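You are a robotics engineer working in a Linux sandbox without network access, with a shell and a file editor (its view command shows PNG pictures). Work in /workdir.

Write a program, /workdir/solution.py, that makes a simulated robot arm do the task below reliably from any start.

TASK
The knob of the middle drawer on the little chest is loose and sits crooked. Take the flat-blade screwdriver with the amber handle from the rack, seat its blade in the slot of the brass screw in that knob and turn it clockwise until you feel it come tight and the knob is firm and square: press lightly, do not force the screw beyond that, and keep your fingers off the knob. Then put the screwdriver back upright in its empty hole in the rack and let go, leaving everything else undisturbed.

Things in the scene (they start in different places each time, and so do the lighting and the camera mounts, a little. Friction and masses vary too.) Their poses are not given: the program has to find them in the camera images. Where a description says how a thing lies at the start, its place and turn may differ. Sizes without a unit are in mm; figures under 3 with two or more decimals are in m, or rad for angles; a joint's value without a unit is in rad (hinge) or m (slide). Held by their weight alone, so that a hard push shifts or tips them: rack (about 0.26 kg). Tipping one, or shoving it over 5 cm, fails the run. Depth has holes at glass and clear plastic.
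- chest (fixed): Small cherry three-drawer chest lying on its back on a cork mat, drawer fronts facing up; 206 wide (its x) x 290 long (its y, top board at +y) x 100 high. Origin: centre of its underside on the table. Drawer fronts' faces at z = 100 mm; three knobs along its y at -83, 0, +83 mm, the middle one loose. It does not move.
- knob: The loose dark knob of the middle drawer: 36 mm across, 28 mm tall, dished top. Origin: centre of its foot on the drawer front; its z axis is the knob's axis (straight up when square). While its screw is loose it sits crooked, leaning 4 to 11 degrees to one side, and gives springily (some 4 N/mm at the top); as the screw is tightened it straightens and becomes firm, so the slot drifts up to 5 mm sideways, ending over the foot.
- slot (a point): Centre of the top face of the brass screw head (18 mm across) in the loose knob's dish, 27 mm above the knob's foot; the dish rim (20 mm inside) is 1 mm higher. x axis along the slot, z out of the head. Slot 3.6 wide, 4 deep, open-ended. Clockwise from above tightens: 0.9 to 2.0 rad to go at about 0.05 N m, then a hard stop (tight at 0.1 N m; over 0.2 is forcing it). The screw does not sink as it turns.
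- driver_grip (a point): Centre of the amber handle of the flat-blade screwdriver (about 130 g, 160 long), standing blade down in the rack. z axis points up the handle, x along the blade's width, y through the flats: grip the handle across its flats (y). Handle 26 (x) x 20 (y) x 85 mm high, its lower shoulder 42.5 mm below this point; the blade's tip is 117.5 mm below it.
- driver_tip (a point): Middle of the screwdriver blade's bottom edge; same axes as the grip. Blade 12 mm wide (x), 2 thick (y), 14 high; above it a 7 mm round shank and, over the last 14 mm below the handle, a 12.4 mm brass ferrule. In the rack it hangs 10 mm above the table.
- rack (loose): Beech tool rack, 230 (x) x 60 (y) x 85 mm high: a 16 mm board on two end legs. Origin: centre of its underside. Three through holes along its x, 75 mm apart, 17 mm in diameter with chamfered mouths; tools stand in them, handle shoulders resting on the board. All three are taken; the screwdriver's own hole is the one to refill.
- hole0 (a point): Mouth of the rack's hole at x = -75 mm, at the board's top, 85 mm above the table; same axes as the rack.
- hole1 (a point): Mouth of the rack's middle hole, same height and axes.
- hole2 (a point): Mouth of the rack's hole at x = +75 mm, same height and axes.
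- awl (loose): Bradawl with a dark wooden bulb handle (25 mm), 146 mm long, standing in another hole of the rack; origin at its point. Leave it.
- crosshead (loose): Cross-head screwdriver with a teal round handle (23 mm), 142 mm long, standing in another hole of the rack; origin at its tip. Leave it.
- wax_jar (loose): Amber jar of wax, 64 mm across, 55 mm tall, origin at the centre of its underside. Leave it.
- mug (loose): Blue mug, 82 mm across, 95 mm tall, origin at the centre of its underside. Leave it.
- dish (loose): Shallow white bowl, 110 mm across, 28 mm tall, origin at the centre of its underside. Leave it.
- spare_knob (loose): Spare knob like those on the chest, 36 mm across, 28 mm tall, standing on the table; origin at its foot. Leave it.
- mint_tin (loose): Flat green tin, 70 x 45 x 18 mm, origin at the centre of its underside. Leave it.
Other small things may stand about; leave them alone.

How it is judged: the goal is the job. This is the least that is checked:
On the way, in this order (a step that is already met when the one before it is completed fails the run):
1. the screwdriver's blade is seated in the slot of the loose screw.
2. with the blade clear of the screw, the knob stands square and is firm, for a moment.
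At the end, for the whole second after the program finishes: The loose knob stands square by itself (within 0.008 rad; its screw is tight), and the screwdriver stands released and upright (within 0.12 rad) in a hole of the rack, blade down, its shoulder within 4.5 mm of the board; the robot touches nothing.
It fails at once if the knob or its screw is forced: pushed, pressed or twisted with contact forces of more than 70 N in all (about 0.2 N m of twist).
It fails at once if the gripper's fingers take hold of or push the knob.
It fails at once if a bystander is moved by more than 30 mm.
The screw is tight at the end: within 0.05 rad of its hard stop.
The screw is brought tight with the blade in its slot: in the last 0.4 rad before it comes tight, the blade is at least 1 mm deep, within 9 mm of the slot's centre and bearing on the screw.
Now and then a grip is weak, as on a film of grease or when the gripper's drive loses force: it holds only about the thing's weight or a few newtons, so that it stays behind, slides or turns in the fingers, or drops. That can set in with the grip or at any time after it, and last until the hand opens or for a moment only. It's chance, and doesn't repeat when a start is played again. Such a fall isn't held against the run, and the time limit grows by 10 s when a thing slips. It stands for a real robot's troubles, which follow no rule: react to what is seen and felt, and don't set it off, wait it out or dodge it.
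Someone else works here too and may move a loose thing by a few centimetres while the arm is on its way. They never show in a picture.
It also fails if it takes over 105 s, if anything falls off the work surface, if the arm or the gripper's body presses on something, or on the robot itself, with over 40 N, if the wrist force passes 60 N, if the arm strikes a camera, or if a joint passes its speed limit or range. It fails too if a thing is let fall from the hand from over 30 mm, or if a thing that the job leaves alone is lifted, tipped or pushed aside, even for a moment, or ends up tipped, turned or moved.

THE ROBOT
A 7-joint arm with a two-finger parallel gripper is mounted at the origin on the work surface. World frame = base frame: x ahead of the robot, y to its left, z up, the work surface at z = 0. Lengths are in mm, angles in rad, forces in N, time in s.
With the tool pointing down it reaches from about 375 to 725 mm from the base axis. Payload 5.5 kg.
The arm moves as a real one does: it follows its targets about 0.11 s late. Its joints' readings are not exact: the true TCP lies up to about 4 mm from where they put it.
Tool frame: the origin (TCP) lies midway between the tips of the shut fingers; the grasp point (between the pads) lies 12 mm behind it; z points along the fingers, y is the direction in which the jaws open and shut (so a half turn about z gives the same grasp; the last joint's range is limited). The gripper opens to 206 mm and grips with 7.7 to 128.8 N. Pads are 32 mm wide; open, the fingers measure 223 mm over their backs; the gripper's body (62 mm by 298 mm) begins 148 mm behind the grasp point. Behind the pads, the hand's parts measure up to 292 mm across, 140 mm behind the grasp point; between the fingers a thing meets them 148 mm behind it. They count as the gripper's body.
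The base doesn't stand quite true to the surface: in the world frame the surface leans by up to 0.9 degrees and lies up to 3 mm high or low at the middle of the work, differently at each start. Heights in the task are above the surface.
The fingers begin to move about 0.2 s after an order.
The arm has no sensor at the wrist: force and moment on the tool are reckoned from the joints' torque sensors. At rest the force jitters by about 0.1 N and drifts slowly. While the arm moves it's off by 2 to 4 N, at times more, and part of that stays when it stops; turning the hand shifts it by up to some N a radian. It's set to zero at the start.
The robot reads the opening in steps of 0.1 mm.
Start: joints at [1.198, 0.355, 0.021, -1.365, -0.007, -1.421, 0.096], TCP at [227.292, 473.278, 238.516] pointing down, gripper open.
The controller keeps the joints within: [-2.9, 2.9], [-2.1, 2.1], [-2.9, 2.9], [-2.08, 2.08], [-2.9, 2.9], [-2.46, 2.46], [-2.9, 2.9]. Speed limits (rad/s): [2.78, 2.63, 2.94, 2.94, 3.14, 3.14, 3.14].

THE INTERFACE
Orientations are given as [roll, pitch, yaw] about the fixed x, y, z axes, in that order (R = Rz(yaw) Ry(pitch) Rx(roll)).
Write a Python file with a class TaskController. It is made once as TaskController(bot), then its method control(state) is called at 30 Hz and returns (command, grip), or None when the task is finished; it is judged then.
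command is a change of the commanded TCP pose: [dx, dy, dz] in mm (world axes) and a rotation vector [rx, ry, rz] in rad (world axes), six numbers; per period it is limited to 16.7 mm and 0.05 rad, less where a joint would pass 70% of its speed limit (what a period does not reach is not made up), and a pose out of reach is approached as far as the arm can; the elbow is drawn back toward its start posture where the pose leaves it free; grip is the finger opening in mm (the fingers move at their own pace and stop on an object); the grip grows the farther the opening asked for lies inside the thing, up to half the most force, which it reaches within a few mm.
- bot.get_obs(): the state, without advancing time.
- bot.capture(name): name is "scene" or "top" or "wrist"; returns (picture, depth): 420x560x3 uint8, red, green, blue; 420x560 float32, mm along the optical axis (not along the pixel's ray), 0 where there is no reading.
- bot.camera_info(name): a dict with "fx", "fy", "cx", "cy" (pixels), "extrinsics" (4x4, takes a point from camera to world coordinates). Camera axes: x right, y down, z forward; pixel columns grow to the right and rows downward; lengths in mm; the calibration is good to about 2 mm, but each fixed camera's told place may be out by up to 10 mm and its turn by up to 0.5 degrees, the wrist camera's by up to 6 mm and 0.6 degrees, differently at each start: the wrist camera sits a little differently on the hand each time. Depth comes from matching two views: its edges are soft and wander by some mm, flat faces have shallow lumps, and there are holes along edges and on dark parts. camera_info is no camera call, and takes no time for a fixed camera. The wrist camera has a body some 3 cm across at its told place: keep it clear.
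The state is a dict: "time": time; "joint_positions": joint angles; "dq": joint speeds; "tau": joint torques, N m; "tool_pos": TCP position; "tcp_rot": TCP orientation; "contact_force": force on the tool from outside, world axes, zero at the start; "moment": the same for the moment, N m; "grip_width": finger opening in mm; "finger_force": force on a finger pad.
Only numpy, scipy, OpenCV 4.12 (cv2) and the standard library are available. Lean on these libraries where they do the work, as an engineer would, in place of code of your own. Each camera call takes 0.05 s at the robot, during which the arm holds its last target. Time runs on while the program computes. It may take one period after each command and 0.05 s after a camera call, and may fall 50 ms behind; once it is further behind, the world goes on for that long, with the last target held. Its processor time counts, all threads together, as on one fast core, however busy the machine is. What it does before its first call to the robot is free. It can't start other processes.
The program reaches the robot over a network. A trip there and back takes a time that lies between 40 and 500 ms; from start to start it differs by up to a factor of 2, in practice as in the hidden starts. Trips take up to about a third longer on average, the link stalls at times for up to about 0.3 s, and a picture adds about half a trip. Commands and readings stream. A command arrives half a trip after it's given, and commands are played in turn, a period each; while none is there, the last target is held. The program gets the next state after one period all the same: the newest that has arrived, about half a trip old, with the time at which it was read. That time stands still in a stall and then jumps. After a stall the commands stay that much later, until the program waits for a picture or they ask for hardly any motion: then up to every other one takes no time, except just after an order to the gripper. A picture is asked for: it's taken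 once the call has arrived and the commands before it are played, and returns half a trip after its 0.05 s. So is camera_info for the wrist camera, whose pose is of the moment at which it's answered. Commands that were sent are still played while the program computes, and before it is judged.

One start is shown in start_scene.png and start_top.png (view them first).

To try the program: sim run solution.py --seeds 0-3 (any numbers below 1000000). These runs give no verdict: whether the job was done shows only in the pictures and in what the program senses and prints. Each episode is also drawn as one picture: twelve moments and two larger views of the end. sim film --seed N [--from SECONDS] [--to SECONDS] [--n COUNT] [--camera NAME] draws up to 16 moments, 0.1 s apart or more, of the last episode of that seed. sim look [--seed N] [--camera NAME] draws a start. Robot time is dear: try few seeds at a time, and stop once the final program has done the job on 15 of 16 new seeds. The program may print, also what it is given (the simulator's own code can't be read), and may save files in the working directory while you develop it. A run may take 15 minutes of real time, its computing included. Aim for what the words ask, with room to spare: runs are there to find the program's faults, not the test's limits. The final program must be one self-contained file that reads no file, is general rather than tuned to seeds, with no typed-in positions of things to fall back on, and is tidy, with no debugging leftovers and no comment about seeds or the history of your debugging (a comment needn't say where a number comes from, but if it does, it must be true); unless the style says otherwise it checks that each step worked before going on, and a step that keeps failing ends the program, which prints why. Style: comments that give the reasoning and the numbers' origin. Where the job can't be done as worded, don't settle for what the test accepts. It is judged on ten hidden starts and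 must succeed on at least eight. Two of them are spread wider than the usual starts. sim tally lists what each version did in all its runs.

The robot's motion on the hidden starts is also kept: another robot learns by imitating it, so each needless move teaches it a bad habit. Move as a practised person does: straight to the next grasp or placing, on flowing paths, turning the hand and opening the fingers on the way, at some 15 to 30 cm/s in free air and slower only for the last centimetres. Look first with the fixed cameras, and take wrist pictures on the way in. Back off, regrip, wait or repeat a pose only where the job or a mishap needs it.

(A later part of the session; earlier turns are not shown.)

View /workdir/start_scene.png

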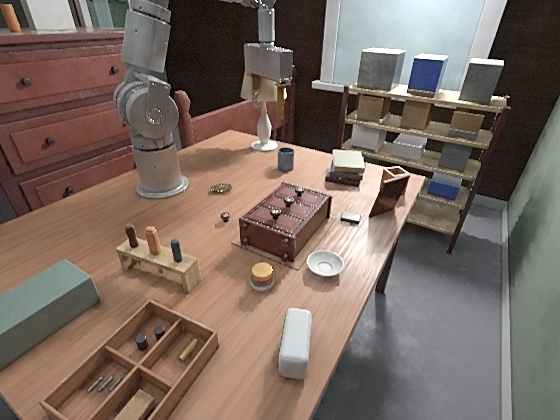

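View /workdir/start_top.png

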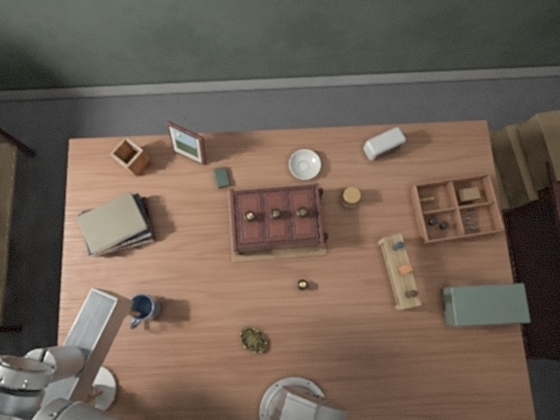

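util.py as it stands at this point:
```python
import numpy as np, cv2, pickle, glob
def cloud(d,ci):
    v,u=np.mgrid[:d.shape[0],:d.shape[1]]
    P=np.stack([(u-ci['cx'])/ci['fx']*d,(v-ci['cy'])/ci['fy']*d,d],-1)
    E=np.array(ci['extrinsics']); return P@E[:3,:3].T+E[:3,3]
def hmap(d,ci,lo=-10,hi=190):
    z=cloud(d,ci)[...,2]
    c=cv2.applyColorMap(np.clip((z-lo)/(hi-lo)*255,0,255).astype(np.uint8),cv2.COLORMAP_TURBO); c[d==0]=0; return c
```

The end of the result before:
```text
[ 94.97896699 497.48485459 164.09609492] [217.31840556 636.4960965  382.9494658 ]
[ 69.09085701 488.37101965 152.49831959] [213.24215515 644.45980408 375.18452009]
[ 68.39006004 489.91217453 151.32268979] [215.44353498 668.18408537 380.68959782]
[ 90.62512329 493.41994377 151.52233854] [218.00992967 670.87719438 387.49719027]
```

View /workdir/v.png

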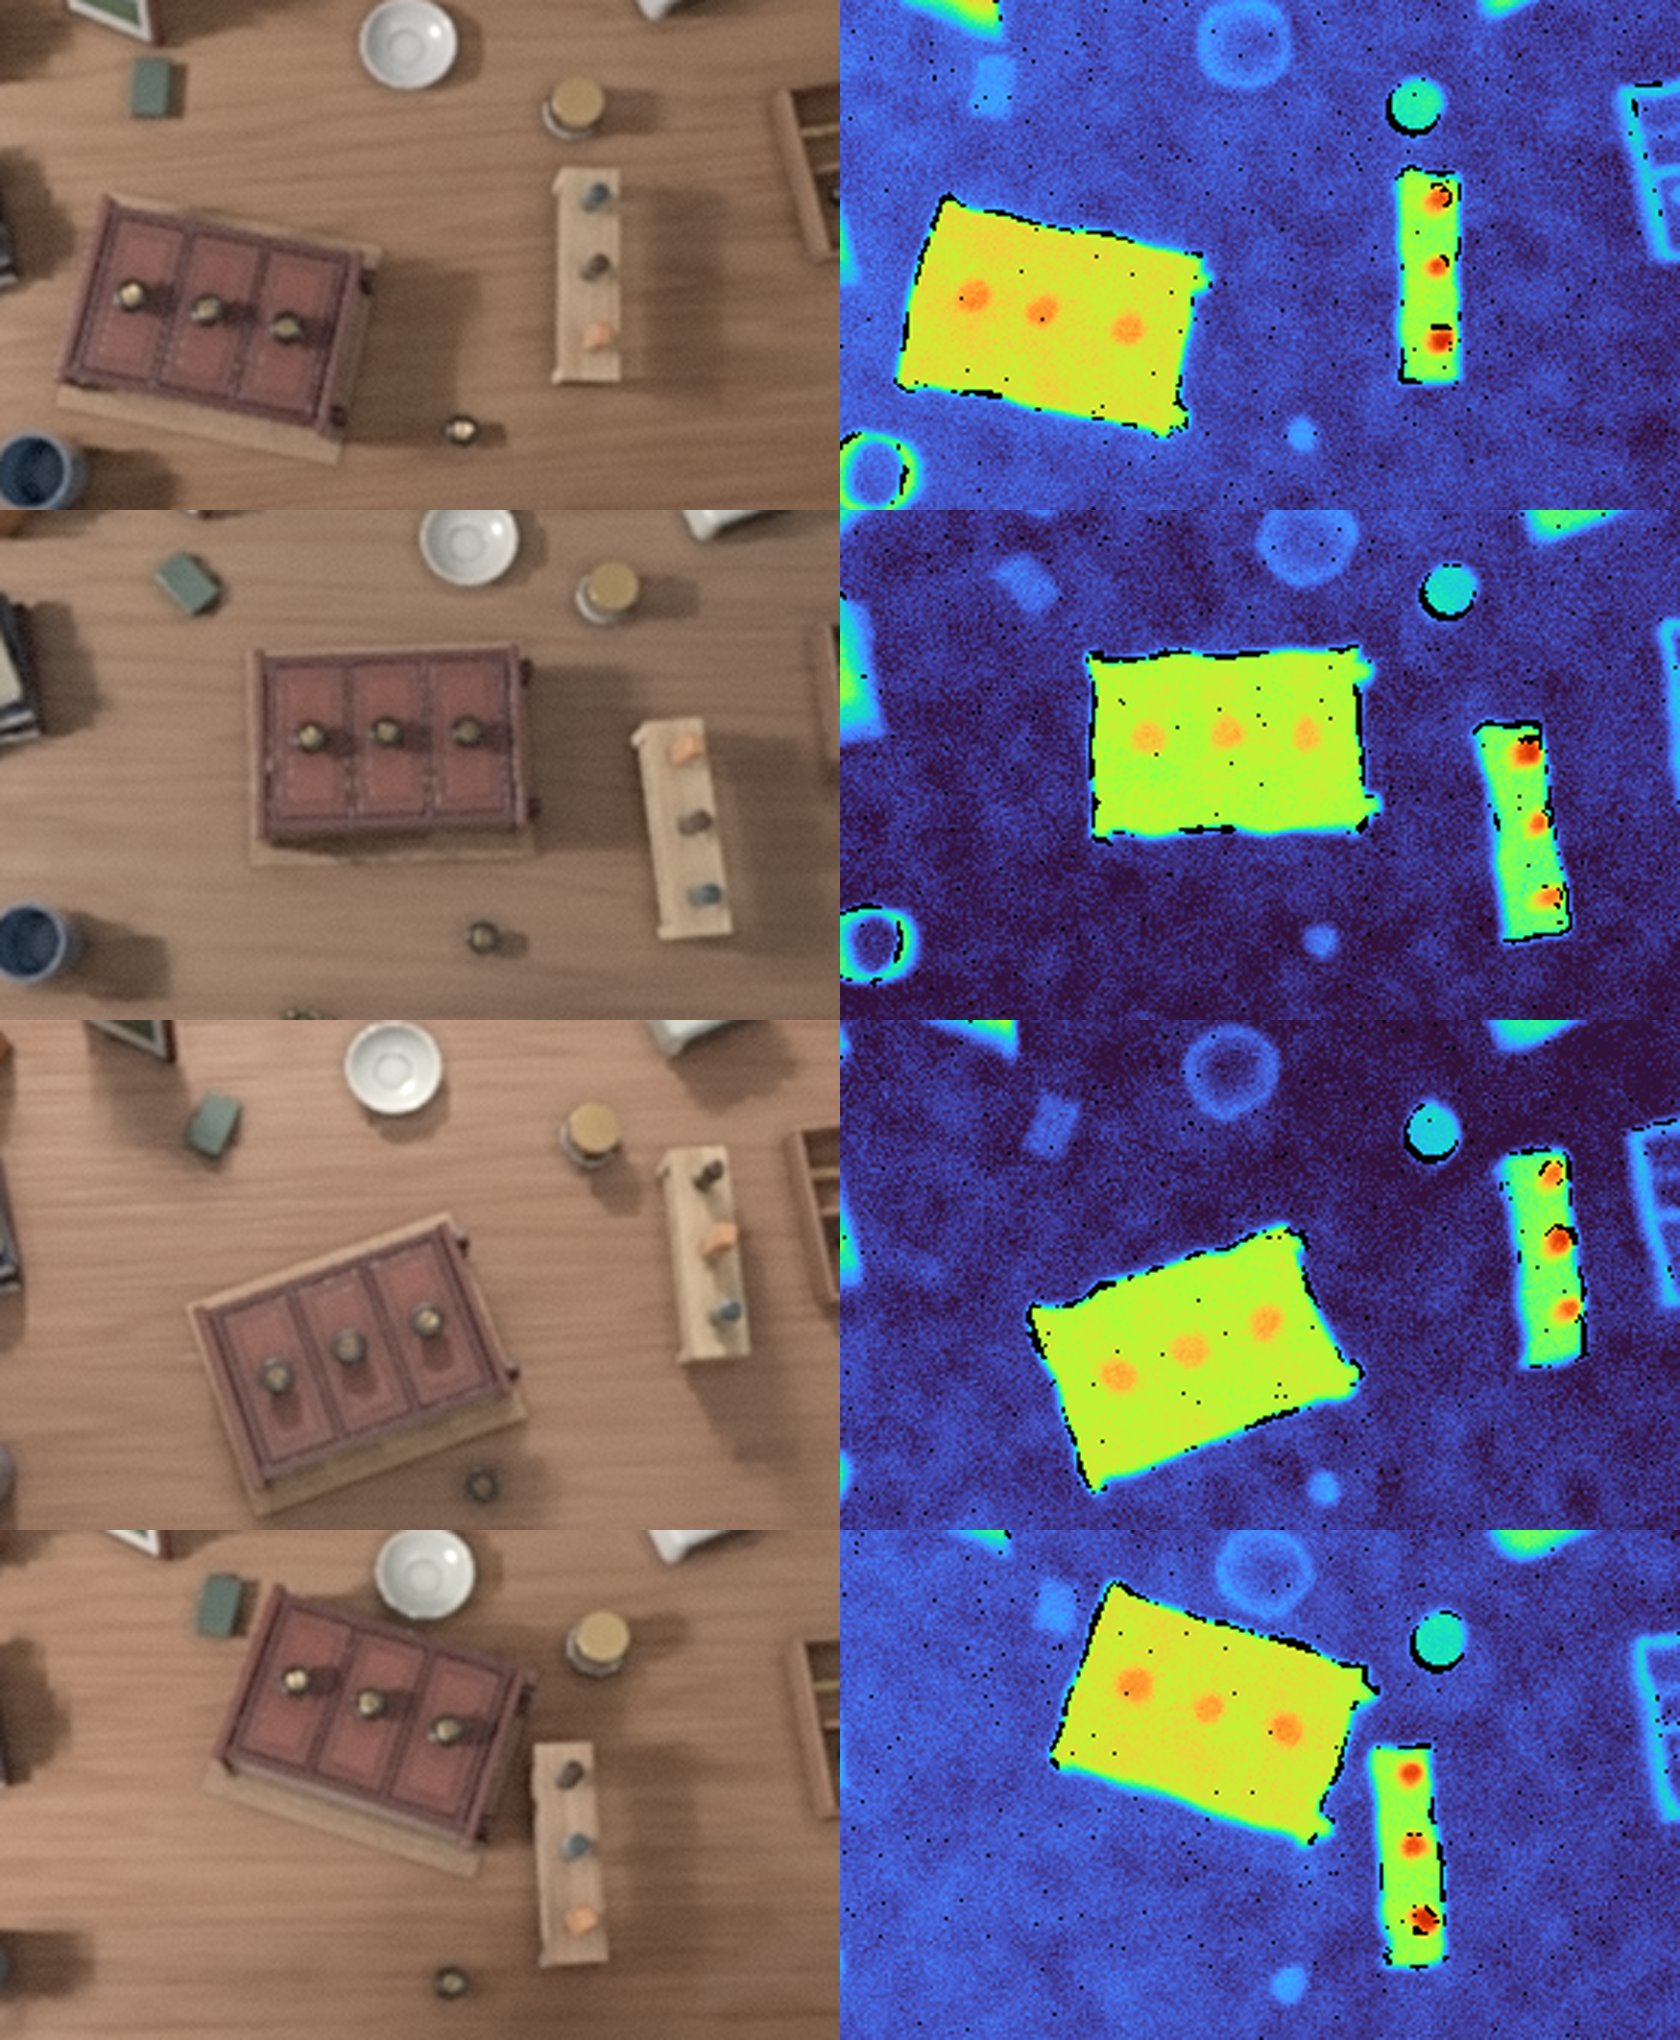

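```bash
cd /workdir; cat > coarse.py <<'E'
import itertools
import numpy as np, cv2
from scipy import ndimage
from scipy.spatial.transform import Rotation as Rot

def cloud(depth, k, T):
    v, u = np.mgrid[:depth.shape[0], :depth.shape[1]].astype(np.float32)
    p = np.dstack([(u - k['cx']) / k['fx'] * depth, (v - k['cy']) / k['fy'] * depth, depth])
    return p @ T[:3, :3].T.astype(np.float32) + T[:3, 3].astype(np.float32)

def fit_plane(p, tols):
    A = np.c_[p[:, :2], np.ones(len(p))]
    c = np.array([0, 0, np.median(p[:, 2])])
    for t in tols:
        m = np.abs(A @ c - p[:, 2]) < t
        c = np.linalg.lstsq(A[m], p[m, 2], rcond=None)[0]
    return c

def survey(rgb, depth, k):
    P = cloud(depth, k, np.array(k['extrinsics']))
    r = np.hypot(P[..., 0], P[..., 1])
    near = (depth > 0) & (r > 200) & (r < 900) & (P[..., 0] > 100)
    c = fit_plane(P[near & (np.abs(P[..., 2]) < 40)][::7], (20, 10, 5))
    h = P[..., 2] - (P[..., 0] * c[0] + P[..., 1] * c[1] + c[2])
    lab, n = ndimage.label(near & (h > 114) & (h < 200))
    peaks = []
    f = rgb.astype(np.float32)
    amber = (f[..., 0] - f[..., 2]) / (f.sum(2) + 1)
    for i, sl in enumerate(ndimage.find_objects(lab), 1):
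        m = lab[sl] == i
        if 8 <= m.sum() <= 300:
            hh = h[sl][m]; top = hh >= np.median(hh)
            xy = P[sl][m][top, :2].mean(0)
            peaks.append((xy, np.percentile(hh, 90), np.median(amber[sl][m][top]), m.sum(), np.median(f[sl][m][top],0)))
    return peaks, c
if __name__=='__main__':
    import pickle,glob
    np.set_printoptions(precision=3,suppress=True)
    for f in sorted(glob.glob('data/start*')):
        o=pickle.load(open(f,'rb'))
        p,c=survey(*o['top']); print(c)
        for x in p: print('  ',x)
E
python3 coarse.py
```

```text
[0.007 0.011 2.381]
   (array([ 584.819, -200.599], dtype=float32), np.float64(145.69166597828848), np.float32(0.045906335), np.int64(48), array([93.5, 89. , 81. ], dtype=float32))
   (array([ 514.085, -190.729], dtype=float32), np.float64(148.6342058389716), np.float32(0.1494901), np.int64(39), array([90. , 70. , 56.5], dtype=float32))
   (array([523.789, 289.151], dtype=float32), np.float64(128.11934614214414), np.float32(0.11111111), np.int64(97), array([110.,  89.,  73.], dtype=float32))
   (array([502.098, 220.984], dtype=float32), np.float64(128.3163568675638), np.float32(0.10257384), np.int64(83), array([129.5, 111.5,  95.5], dtype=float32))
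   (array([477.354, 133.075], dtype=float32), np.float64(125.74323600298771), np.float32(0.11262798), np.int64(78), array([111.,  96.,  79.], dtype=float32))
   (array([ 436.767, -183.45 ], dtype=float32), np.float64(163.39673463306852), np.float32(0.18271606), np.int64(62), array([175., 130., 100.], dtype=float32))
[  0.015  -0.002 -10.617]
   (array([858.253, 256.318], dtype=float32), np.float64(156.19793709709535), np.float32(0.070005566), np.int64(44), array([136. , 117. , 110.5], dtype=float32))
   (array([553.419,  36.955], dtype=float32), np.float64(127.51031217531059), np.float32(0.1122245), np.int64(88), array([99.5, 84. , 69. ], dtype=float32))
   (array([555.327, -45.308], dtype=float32), np.float64(126.57938832144299), np.float32(0.11295681), np.int64(75), array([98.5, 85.5, 71.5], dtype=float32))
   (array([549.062, 121.426], dtype=float32), np.float64(125.82441860196073), np.float32(0.11033562), np.int64(87), array([113.5,  96.5,  80.5], dtype=float32))
   (array([ 535.516, -271.084], dtype=float32), np.float64(163.99969058610287), np.float32(0.17520642), np.int64(75), array([189.5, 143.5, 110.5], dtype=float32))
   (array([ 464.593, -281.884], dtype=float32), np.float64(149.31805101286898), np.float32(0.12824605), np.int64(40), array([103. ,  84. ,  70.5], dtype=float32))
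   (array([ 390.146, -293.488], dtype=float32), np.float64(145.47753048415817), np.float32(0.015443098), np.int64(44), array([90.5, 89. , 82.5], dtype=float32))
[-0.015  0.006  5.798]
   (array([852.168, 273.029], dtype=float32), np.float64(159.11235302226137), np.float32(0.13235295), np.int64(57), array([99., 69., 61.], dtype=float32))
   (array([ 625.902, -304.075], dtype=float32), np.float64(147.48100738607852), np.float32(0.17258883), np.int64(49), array([93., 73., 55.], dtype=float32))
   (array([ 553.913, -301.453], dtype=float32), np.float64(164.59926593214763), np.float32(0.18319729), np.int64(68), array([201.5, 153. , 117. ], dtype=float32))
   (array([ 484.112, -307.262], dtype=float32), np.float64(149.4116274885248), np.float32(0.028391168), np.int64(53), array([101., 103.,  94.], dtype=float32))
   (array([483.182,   1.777], dtype=float32), np.float64(130.34064380379277), np.float32(0.096275166), np.int64(103), array([129.5, 112.5,  97. ], dtype=float32))
   (array([456.293,  82.662], dtype=float32), np.float64(126.28907852474241), np.float32(0.09386282), np.int64(101), array([107.,  96.,  85.], dtype=float32))
   (array([433.751, 155.626], dtype=float32), np.float64(128.69126459422512), np.float32(0.09539474), np.int64(102), array([114., 100.,  87.], dtype=float32))
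[-0.001  0.009  6.719]
   (array([861.296, 253.218], dtype=float32), np.float64(147.9945134319154), np.float32(0.17167382), np.int64(29), array([101.,  70.,  61.], dtype=float32))
   (array([651.135, 111.462], dtype=float32), np.float64(128.55418843821107), np.float32(0.11124486), np.int64(107), array([126. , 105.5,  92. ], dtype=float32))
   (array([624.886,  34.135], dtype=float32), np.float64(125.68167345028334), np.float32(0.111297086), np.int64(67), array([134.5, 118. ,  95. ], dtype=float32))
   (array([599.402, -44.762], dtype=float32), np.float64(129.80467747958141), np.float32(0.11594203), np.int64(97), array([121., 106.,  88.], dtype=float32))
   (array([ 547.463, -168.578], dtype=float32), np.float64(150.68555372003527), np.float32(0.12787502), np.int64(55), array([93.5, 74.5, 64. ], dtype=float32))
   (array([ 473.808, -167.634], dtype=float32), np.float64(147.80098213593564), np.float32(0.012719881), np.int64(55), array([108.5, 105. , 102.5], dtype=float32))
   (array([ 399.132, -172.965], dtype=float32), np.float64(162.14257063537661), np.float32(0.17731959), np.int64(53), array([202., 153., 117.], dtype=float32))
```

```bash
cd /workdir; sed '/^if __name__/,$d' coarse.py > base.py; cat >> base.py <<'E'

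import pickle
def triple(peaks, pitch):
    best=None
    for a,b,c in itertools.permutations(peaks,3):
        e=np.linalg.norm((a[0]+c[0])/2-b[0])+abs(np.linalg.norm(a[0]-c[0])-2*pitch)
        if best is None or e<best[0]: best=(e,(a,b,c))
    return best[1]
def down(yaw): return Rot.from_euler('xyz',[np.pi,0,yaw])
class Base:
    def __init__(s,bot):
        s.bot=bot; s.g=s.run(); s.log=[]; s.pics=[]; s.grip=205.; s.tag=''
        s.st=bot.get_obs(); s.p=s.st['tool_pos'].copy(); s.R=Rot.from_euler('xyz',s.st['tcp_rot']); s.yaw=s.st['tcp_rot'][2]
    def control(s,st):
        s.st=st; s.log.append((dict(st),s.p.copy(),s.yaw,s.tag,s.grip))
        try: return next(s.g)
        except StopIteration:
            pickle.dump((s.log,s.pics),open('data/%s_%d.pkl'%(s.name,s.id),'wb')); return None
    def step(s,p,yaw):
        R=down(yaw); c=np.r_[p-s.p,(R*s.R.inv()).as_rotvec()]; s.p=np.array(p,float); s.R=R; s.yaw=yaw
        return c,s.grip
    def move(s,p,yaw,v=250,w=1.0):
        p0,y0=s.p.copy(),s.yaw; p=np.array(p,float)
        n=int(max(np.linalg.norm(p-p0)/v*1.5,abs(yaw-y0)/w*1.5,.4)*30)
        for i in range(1,n+1):
            u=i/n; u=u*u*(3-2*u); yield s.step(p0+(p-p0)*u,y0+(yaw-y0)*u)
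    def wait(s,t):
        for i in range(int(t*30)): yield s.step(s.p,s.yaw)
    def pic(s,name):
        im,d=s.bot.capture('wrist'); st=s.bot.get_obs(); k=s.bot.camera_info('wrist'); s.pics.append((name,im,d,k,st,s.p.copy(),s.yaw))
    def look(s):
        k=s.bot.camera_info('top'); s.id=int(k['extrinsics'][0][3]*100)
        pk,c=survey(*s.bot.capture('top'),k)
        kn=triple([p for p in pk if p[1]<137],83); hs=triple([p for p in pk if p[1]>137],75)
        h=max(hs,key=lambda p:p[4][0]-p[4][2])
        return kn[1][0],h[0],hs
E
cp base.py probe1.py; cat >> probe1.py <<'E'
class TaskController(Base):
    name='p1'
    def run(s):
        kn,h,hs=s.look(); s.pic('start')
        s.grip=46
        yield from s.move([*(s.p[:2]*.6+kn*.4),230],s.yaw)
        for z,yaw in ((170,0.),(170,1.57),(170,3.14-.6)):
            yield from s.move([*kn,z],yaw); yield from s.wait(.4); s.pic('knob')
        yield from s.move([*kn,230],1)
        for z,yaw in ((200,0.),(200,-1.57),(200,-3.1)):
            yield from s.move([*h,z],yaw); yield from s.wait(.4); s.pic('rack')
E
sim run probe1.py --seeds 0-2; cat > show.py <<'E'
from util import *
import sys
for i,f in enumerate(sys.argv[1:]):
    log,pics=pickle.load(open(f,'rb'))
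    ims=[p[1][...,::-1] for p in pics[1:]]; ds=[hmap(p[2],p[3],60,200) for p in pics[1:]]
    while len(ims)%3: ims.append(ims[0]*0); ds.append(ims[0]*0)
    rows=[]
    for j in range(0,len(ims),3): rows+= [np.hstack(ims[j:j+3])[:330],np.hstack(ds[j:j+3])[:330]]
    cv2.imwrite('v%d.png'%i,np.vstack(rows))
E
python3 show.py data/p1*
```

View /workdir/v0.png

View /workdir/v1.png

```text
seed 0: ran (23.15 s)
  peaks (forces smoothed over 0.04 s; joint_speed as a share of its limit): {'wrist_N': 2.0, 'joint_speed': 0.31}
seed 1: ran (23.01 s)
  peaks (forces smoothed over 0.04 s; joint_speed as a share of its limit): {'wrist_N': 2.32, 'joint_speed': 0.31}
seed 2: ran (22.68 s)
  peaks (forces smoothed over 0.04 s; joint_speed as a share of its limit): {'wrist_N': 2.66, 'joint_speed': 0.31}
seed 0 drawn, picture: /workdir/pics/film_7_0.png
seed 1 drawn, picture: /workdir/pics/film_7_1.png
seed 2 drawn, picture: /workdir/pics/film_7_2.png
3 run
```

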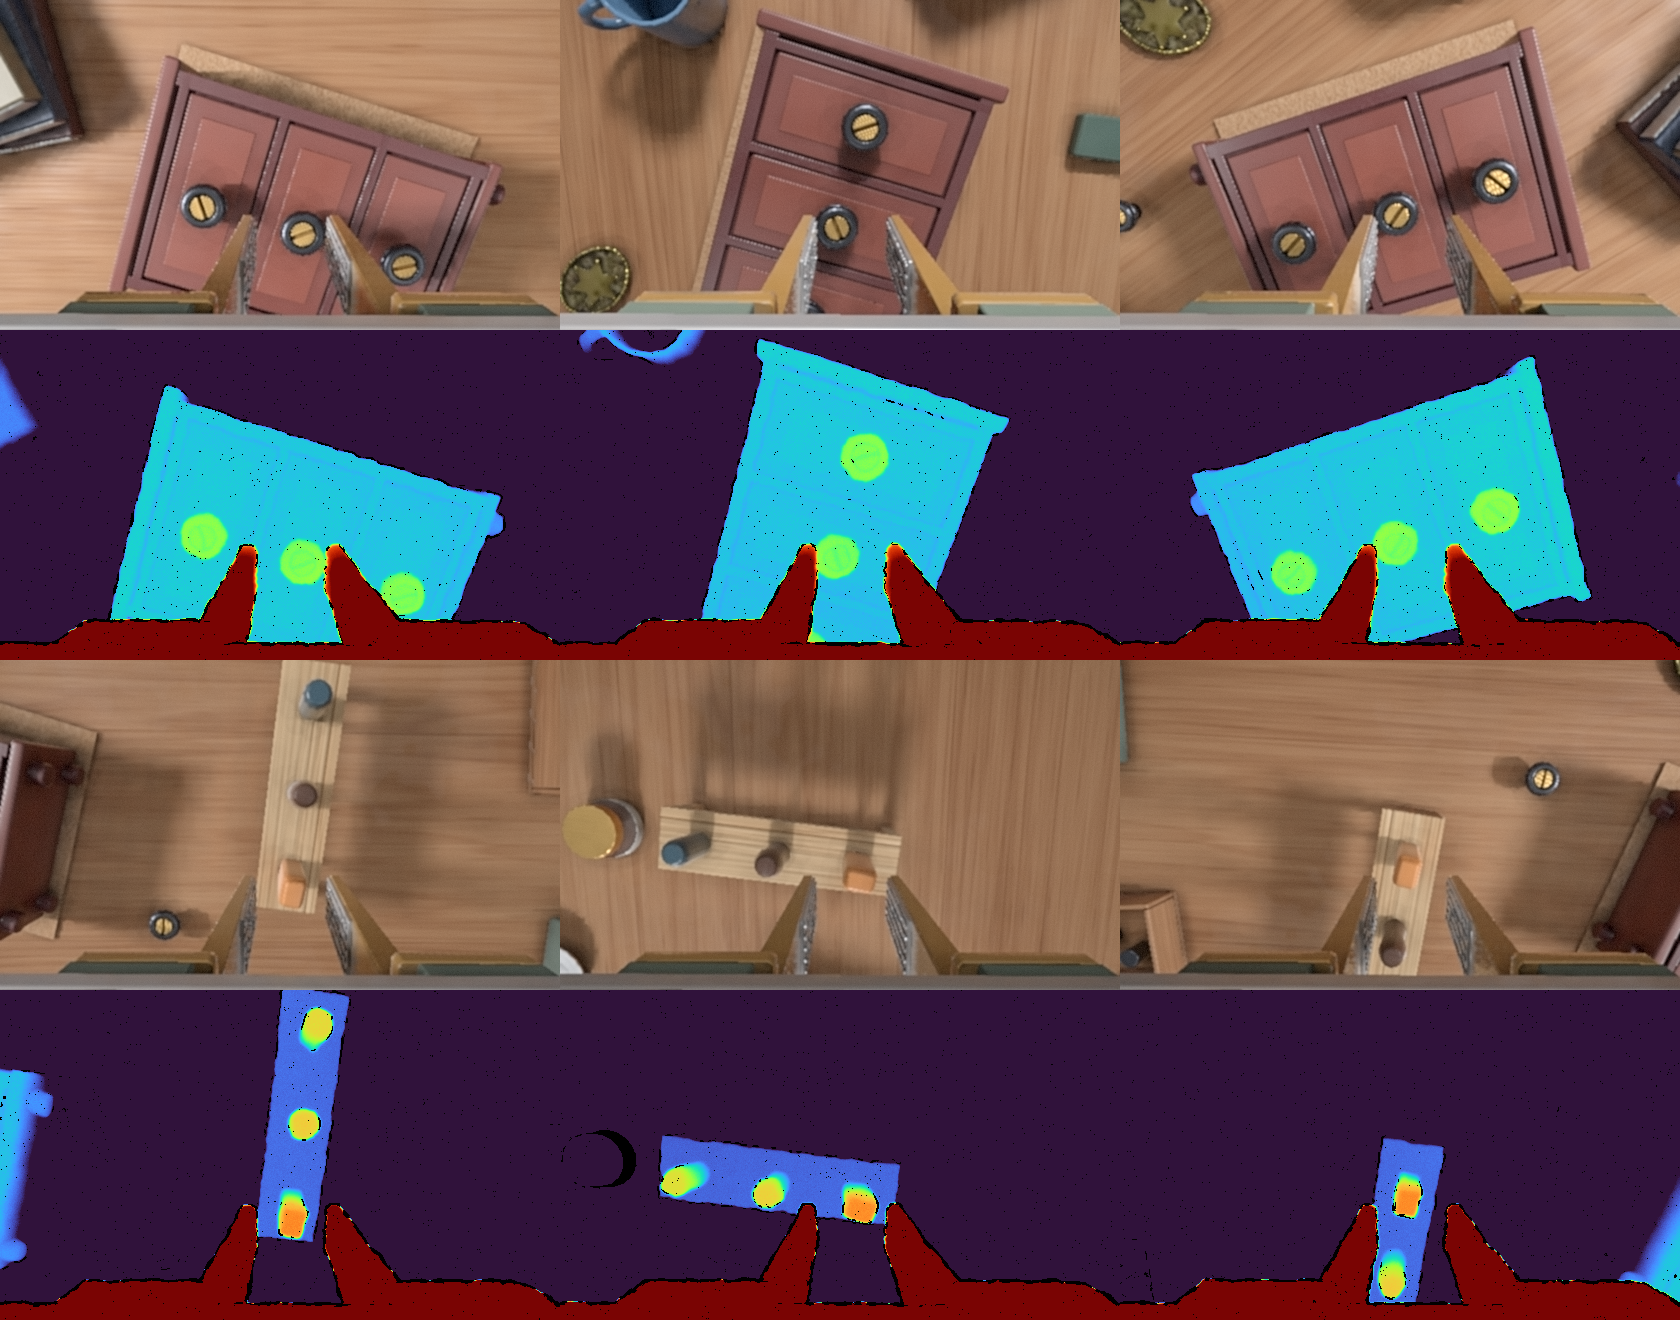

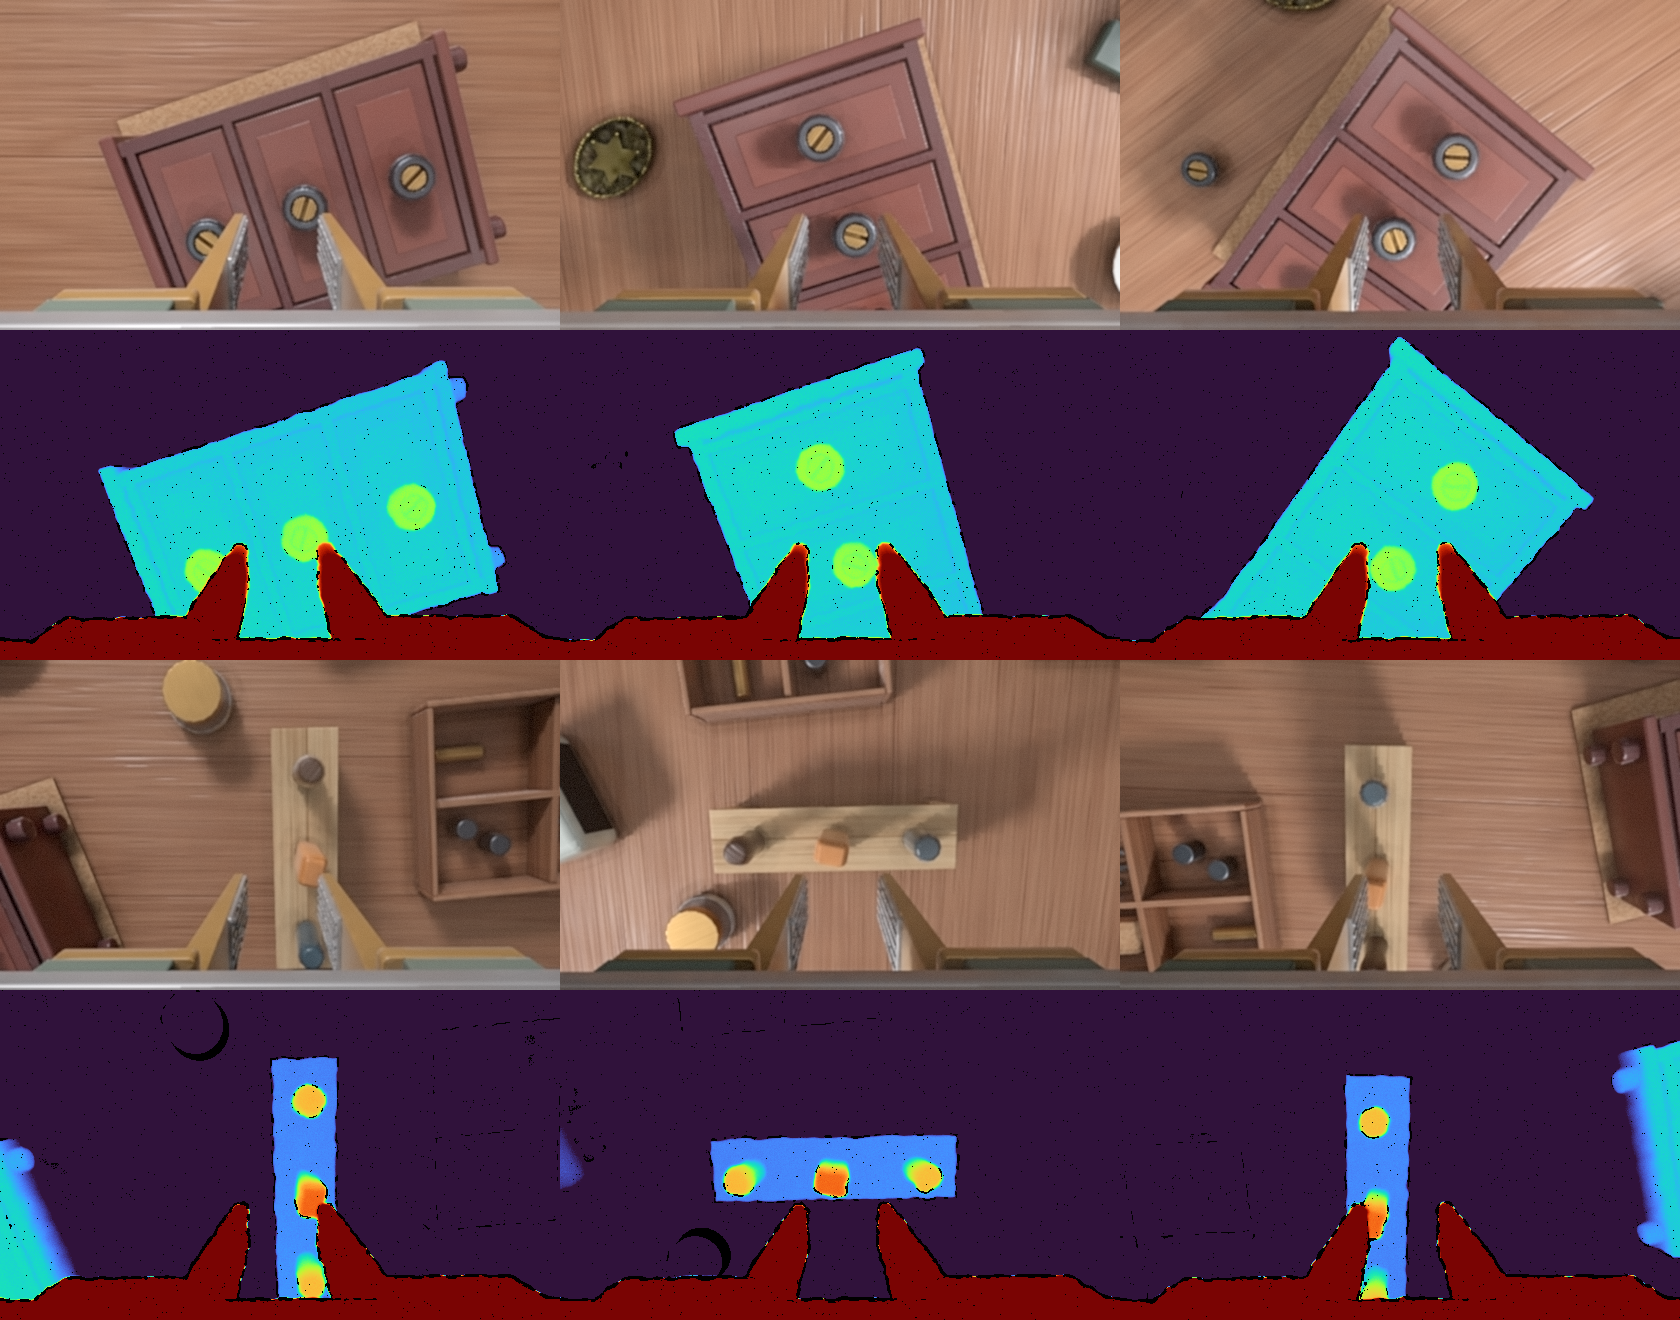

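```bash
cd /workdir; cat >> util.py <<'E'
def plot(series,fn,t,W=1500,H=170,marks=None):
    rows=[]
    cols=[(0,0,220),(0,150,0),(220,0,0),(0,0,0),(200,0,200),(0,160,200),(120,120,120)]
    for name,Y in series:
        Y=np.array(Y,float).reshape(len(t),-1); im=np.full((H,W,3),255,np.uint8); lo,hi=Y.min(),Y.max()+1e-9
        X=(t-t[0])/(t[-1]-t[0])*(W-70)+65
        for g in np.linspace(lo,hi,5):
            y=int(H-8-(g-lo)/(hi-lo)*(H-24)); cv2.line(im,(65,y),(W,y),(225,225,225),1); cv2.putText(im,'%.3f'%g,(0,y+4),0,.38,(0,0,0))
        for s in range(int(t[0])+1,int(t[-1])+1):
            x=int((s-t[0])/(t[-1]-t[0])*(W-70)+65); cv2.line(im,(x,0),(x,H),(235,235,235),1); cv2.putText(im,str(s),(x,H-1),0,.33,(90,90,90))
        for j in range(Y.shape[1]):
            cv2.polylines(im,[np.c_[X,H-8-(Y[:,j]-lo)/(hi-lo)*(H-24)].astype(np.int32)],False,cols[j],1,cv2.LINE_AA)
        cv2.putText(im,name,(70,12),0,.45,(0,0,0)); rows.append(im)
    cv2.imwrite(fn,np.vstack(rows))
E
cat > t2.py <<'E'
from util import *
fs=sorted(glob.glob('data/p1*')); print(fs)
log,pics=pickle.load(open(fs[0],'rb'))
g=lambda k:np.array([l[0][k] for l in log]); t=g('time')
plot([('yaw',np.c_[np.unwrap(g('tcp_rot')[:,2]),[l[2] for l in log]]),('q',g('joint_positions')),('poserr',g('tool_pos')-np.array([l[1] for l in log])),('F',g('contact_force')),('M',g('moment')[:,:2]),('Mz',g('moment')[:,2]),('tau7',g('tau')[:,6]),('w',g('grip_width'))],'v.png',t)
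rows=[]
for f in fs:
    log,pics=pickle.load(open(f,'rb'))
    for p in pics: print(p[0],np.round(p[4]['tool_pos']-p[5],2),p[4]['tcp_rot'][:2].round(4),round(p[4]['tcp_rot'][2]-p[6],4),p[4]['grip_width'],p[4]['contact_force'].round(2))
    rows.append(np.hstack([cv2.resize(pics[i][1][170:270,235:345,::-1],None,fx=4,fy=4,interpolation=cv2.INTER_CUBIC) for i in (1,2,4,5)]))
cv2.imwrite('v0.png',np.vstack(rows))
E
python3 t2.py
```

View /workdir/v.png

View /workdir/v0.png

```text
['data/p1_30235.pkl', 'data/p1_31007.pkl', 'data/p1_31424.pkl']
start [0.16 0.41 0.3 ] [-3.1415e+00  1.0000e-04] -0.0 205.547 [ 0.09 -0.05 -0.02]
knob [0.47 1.28 0.22] [-3.1408e+00 -9.0000e-04] 0.0005 46.010000000000005 [-0.68 -1.97  1.17]
knob [ 0.85 -0.39  2.01] [ 3.1381e+00 -1.0000e-03] -0.0001 46.010000000000005 [ 0.57 -0.06 -0.3 ]
knob [-0.42 -1.6  -0.21] [-3.1386e+00  4.0000e-04] 0.0001 46.010000000000005 [ 0.07  0.56 -1.09]
rack [ 0.78  0.95 -0.05] [-3.1409e+00 -5.0000e-04] 0.0008 46.010000000000005 [-0.44 -0.44 -0.49]
rack [0.53 0.35 0.42] [-3.1408e+00 -8.0000e-04] 0.0001 46.010000000000005 [-2.25 -0.3  -1.15]
rack [0.84 0.48 0.6 ] [ 3.1412e+00 -1.3000e-03] 0.0002 46.010000000000005 [-1.31  1.9  -0.86]
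start [0.15 0.41 0.3 ] [-3.1415e+00  1.0000e-04] -0.0 205.547 [-0.09  0.26 -0.08]
knob [0.46 1.26 0.23] [-3.1408e+00 -8.0000e-04] 0.0006 46.010000000000005 [-3.24  2.08 -1.58]
knob [-0.29 -1.72  1.13] [3.14e+00 1.70e-03] 0.0003 46.010000000000005 [ 1.48  2.32 -0.31]
knob [-0.06 -0.67  0.29] [-3.1405e+00 -5.0000e-04] -0.0007 46.010000000000005 [1.44 5.56 0.37]
rack [-0.31  1.39  0.06] [-3.1399e+00  9.0000e-04] 0.001 46.010000000000005 [-3.36  0.48 -0.15]
rack [0.17 0.54 0.36] [-3.1416e+00 -4.0000e-04] 0.0003 46.010000000000005 [-4.62  4.73  0.66]
rack [-1.12  1.24  0.48] [ 3.1394 -0.0036] 0.0002 46.010000000000005 [-0.06  5.81  0.16]
start [0.15 0.41 0.3 ] [-3.1415e+00  1.0000e-04] 0.0 205.547 [-0.1  -0.6  -0.14]
knob [-0.53  1.09 -0.06] [-3.1413e+00  1.1000e-03] 0.0011 46.010000000000005 [ 3.33 -3.3  -1.26]
knob [ 0.5  -0.58  2.52] [3.1385e+00 2.0000e-04] -0.0004 46.010000000000005 [-1.79  0.39 -0.9 ]
knob [-0.18 -0.62  0.28] [-3.1404e+00 -2.0000e-04] -0.0005 46.010000000000005 [-6.06 -3.71 -0.05]
rack [0.38 0.9  0.33] [-3.1406e+00 -1.3000e-03] 0.0001 46.010000000000005 [ 3.44 -3.7  -0.29]
rack [1.45 0.1  0.51] [-3.1396e+00 -1.3000e-03] 0.0 46.010000000000005 [  0.15 -10.04  -0.32]
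rack [1.09 2.18 0.15] [ 3.1399e+00 -8.0000e-04] 0.0021 46.010000000000005 [-6.6  -5.89 -0.7 ]
```

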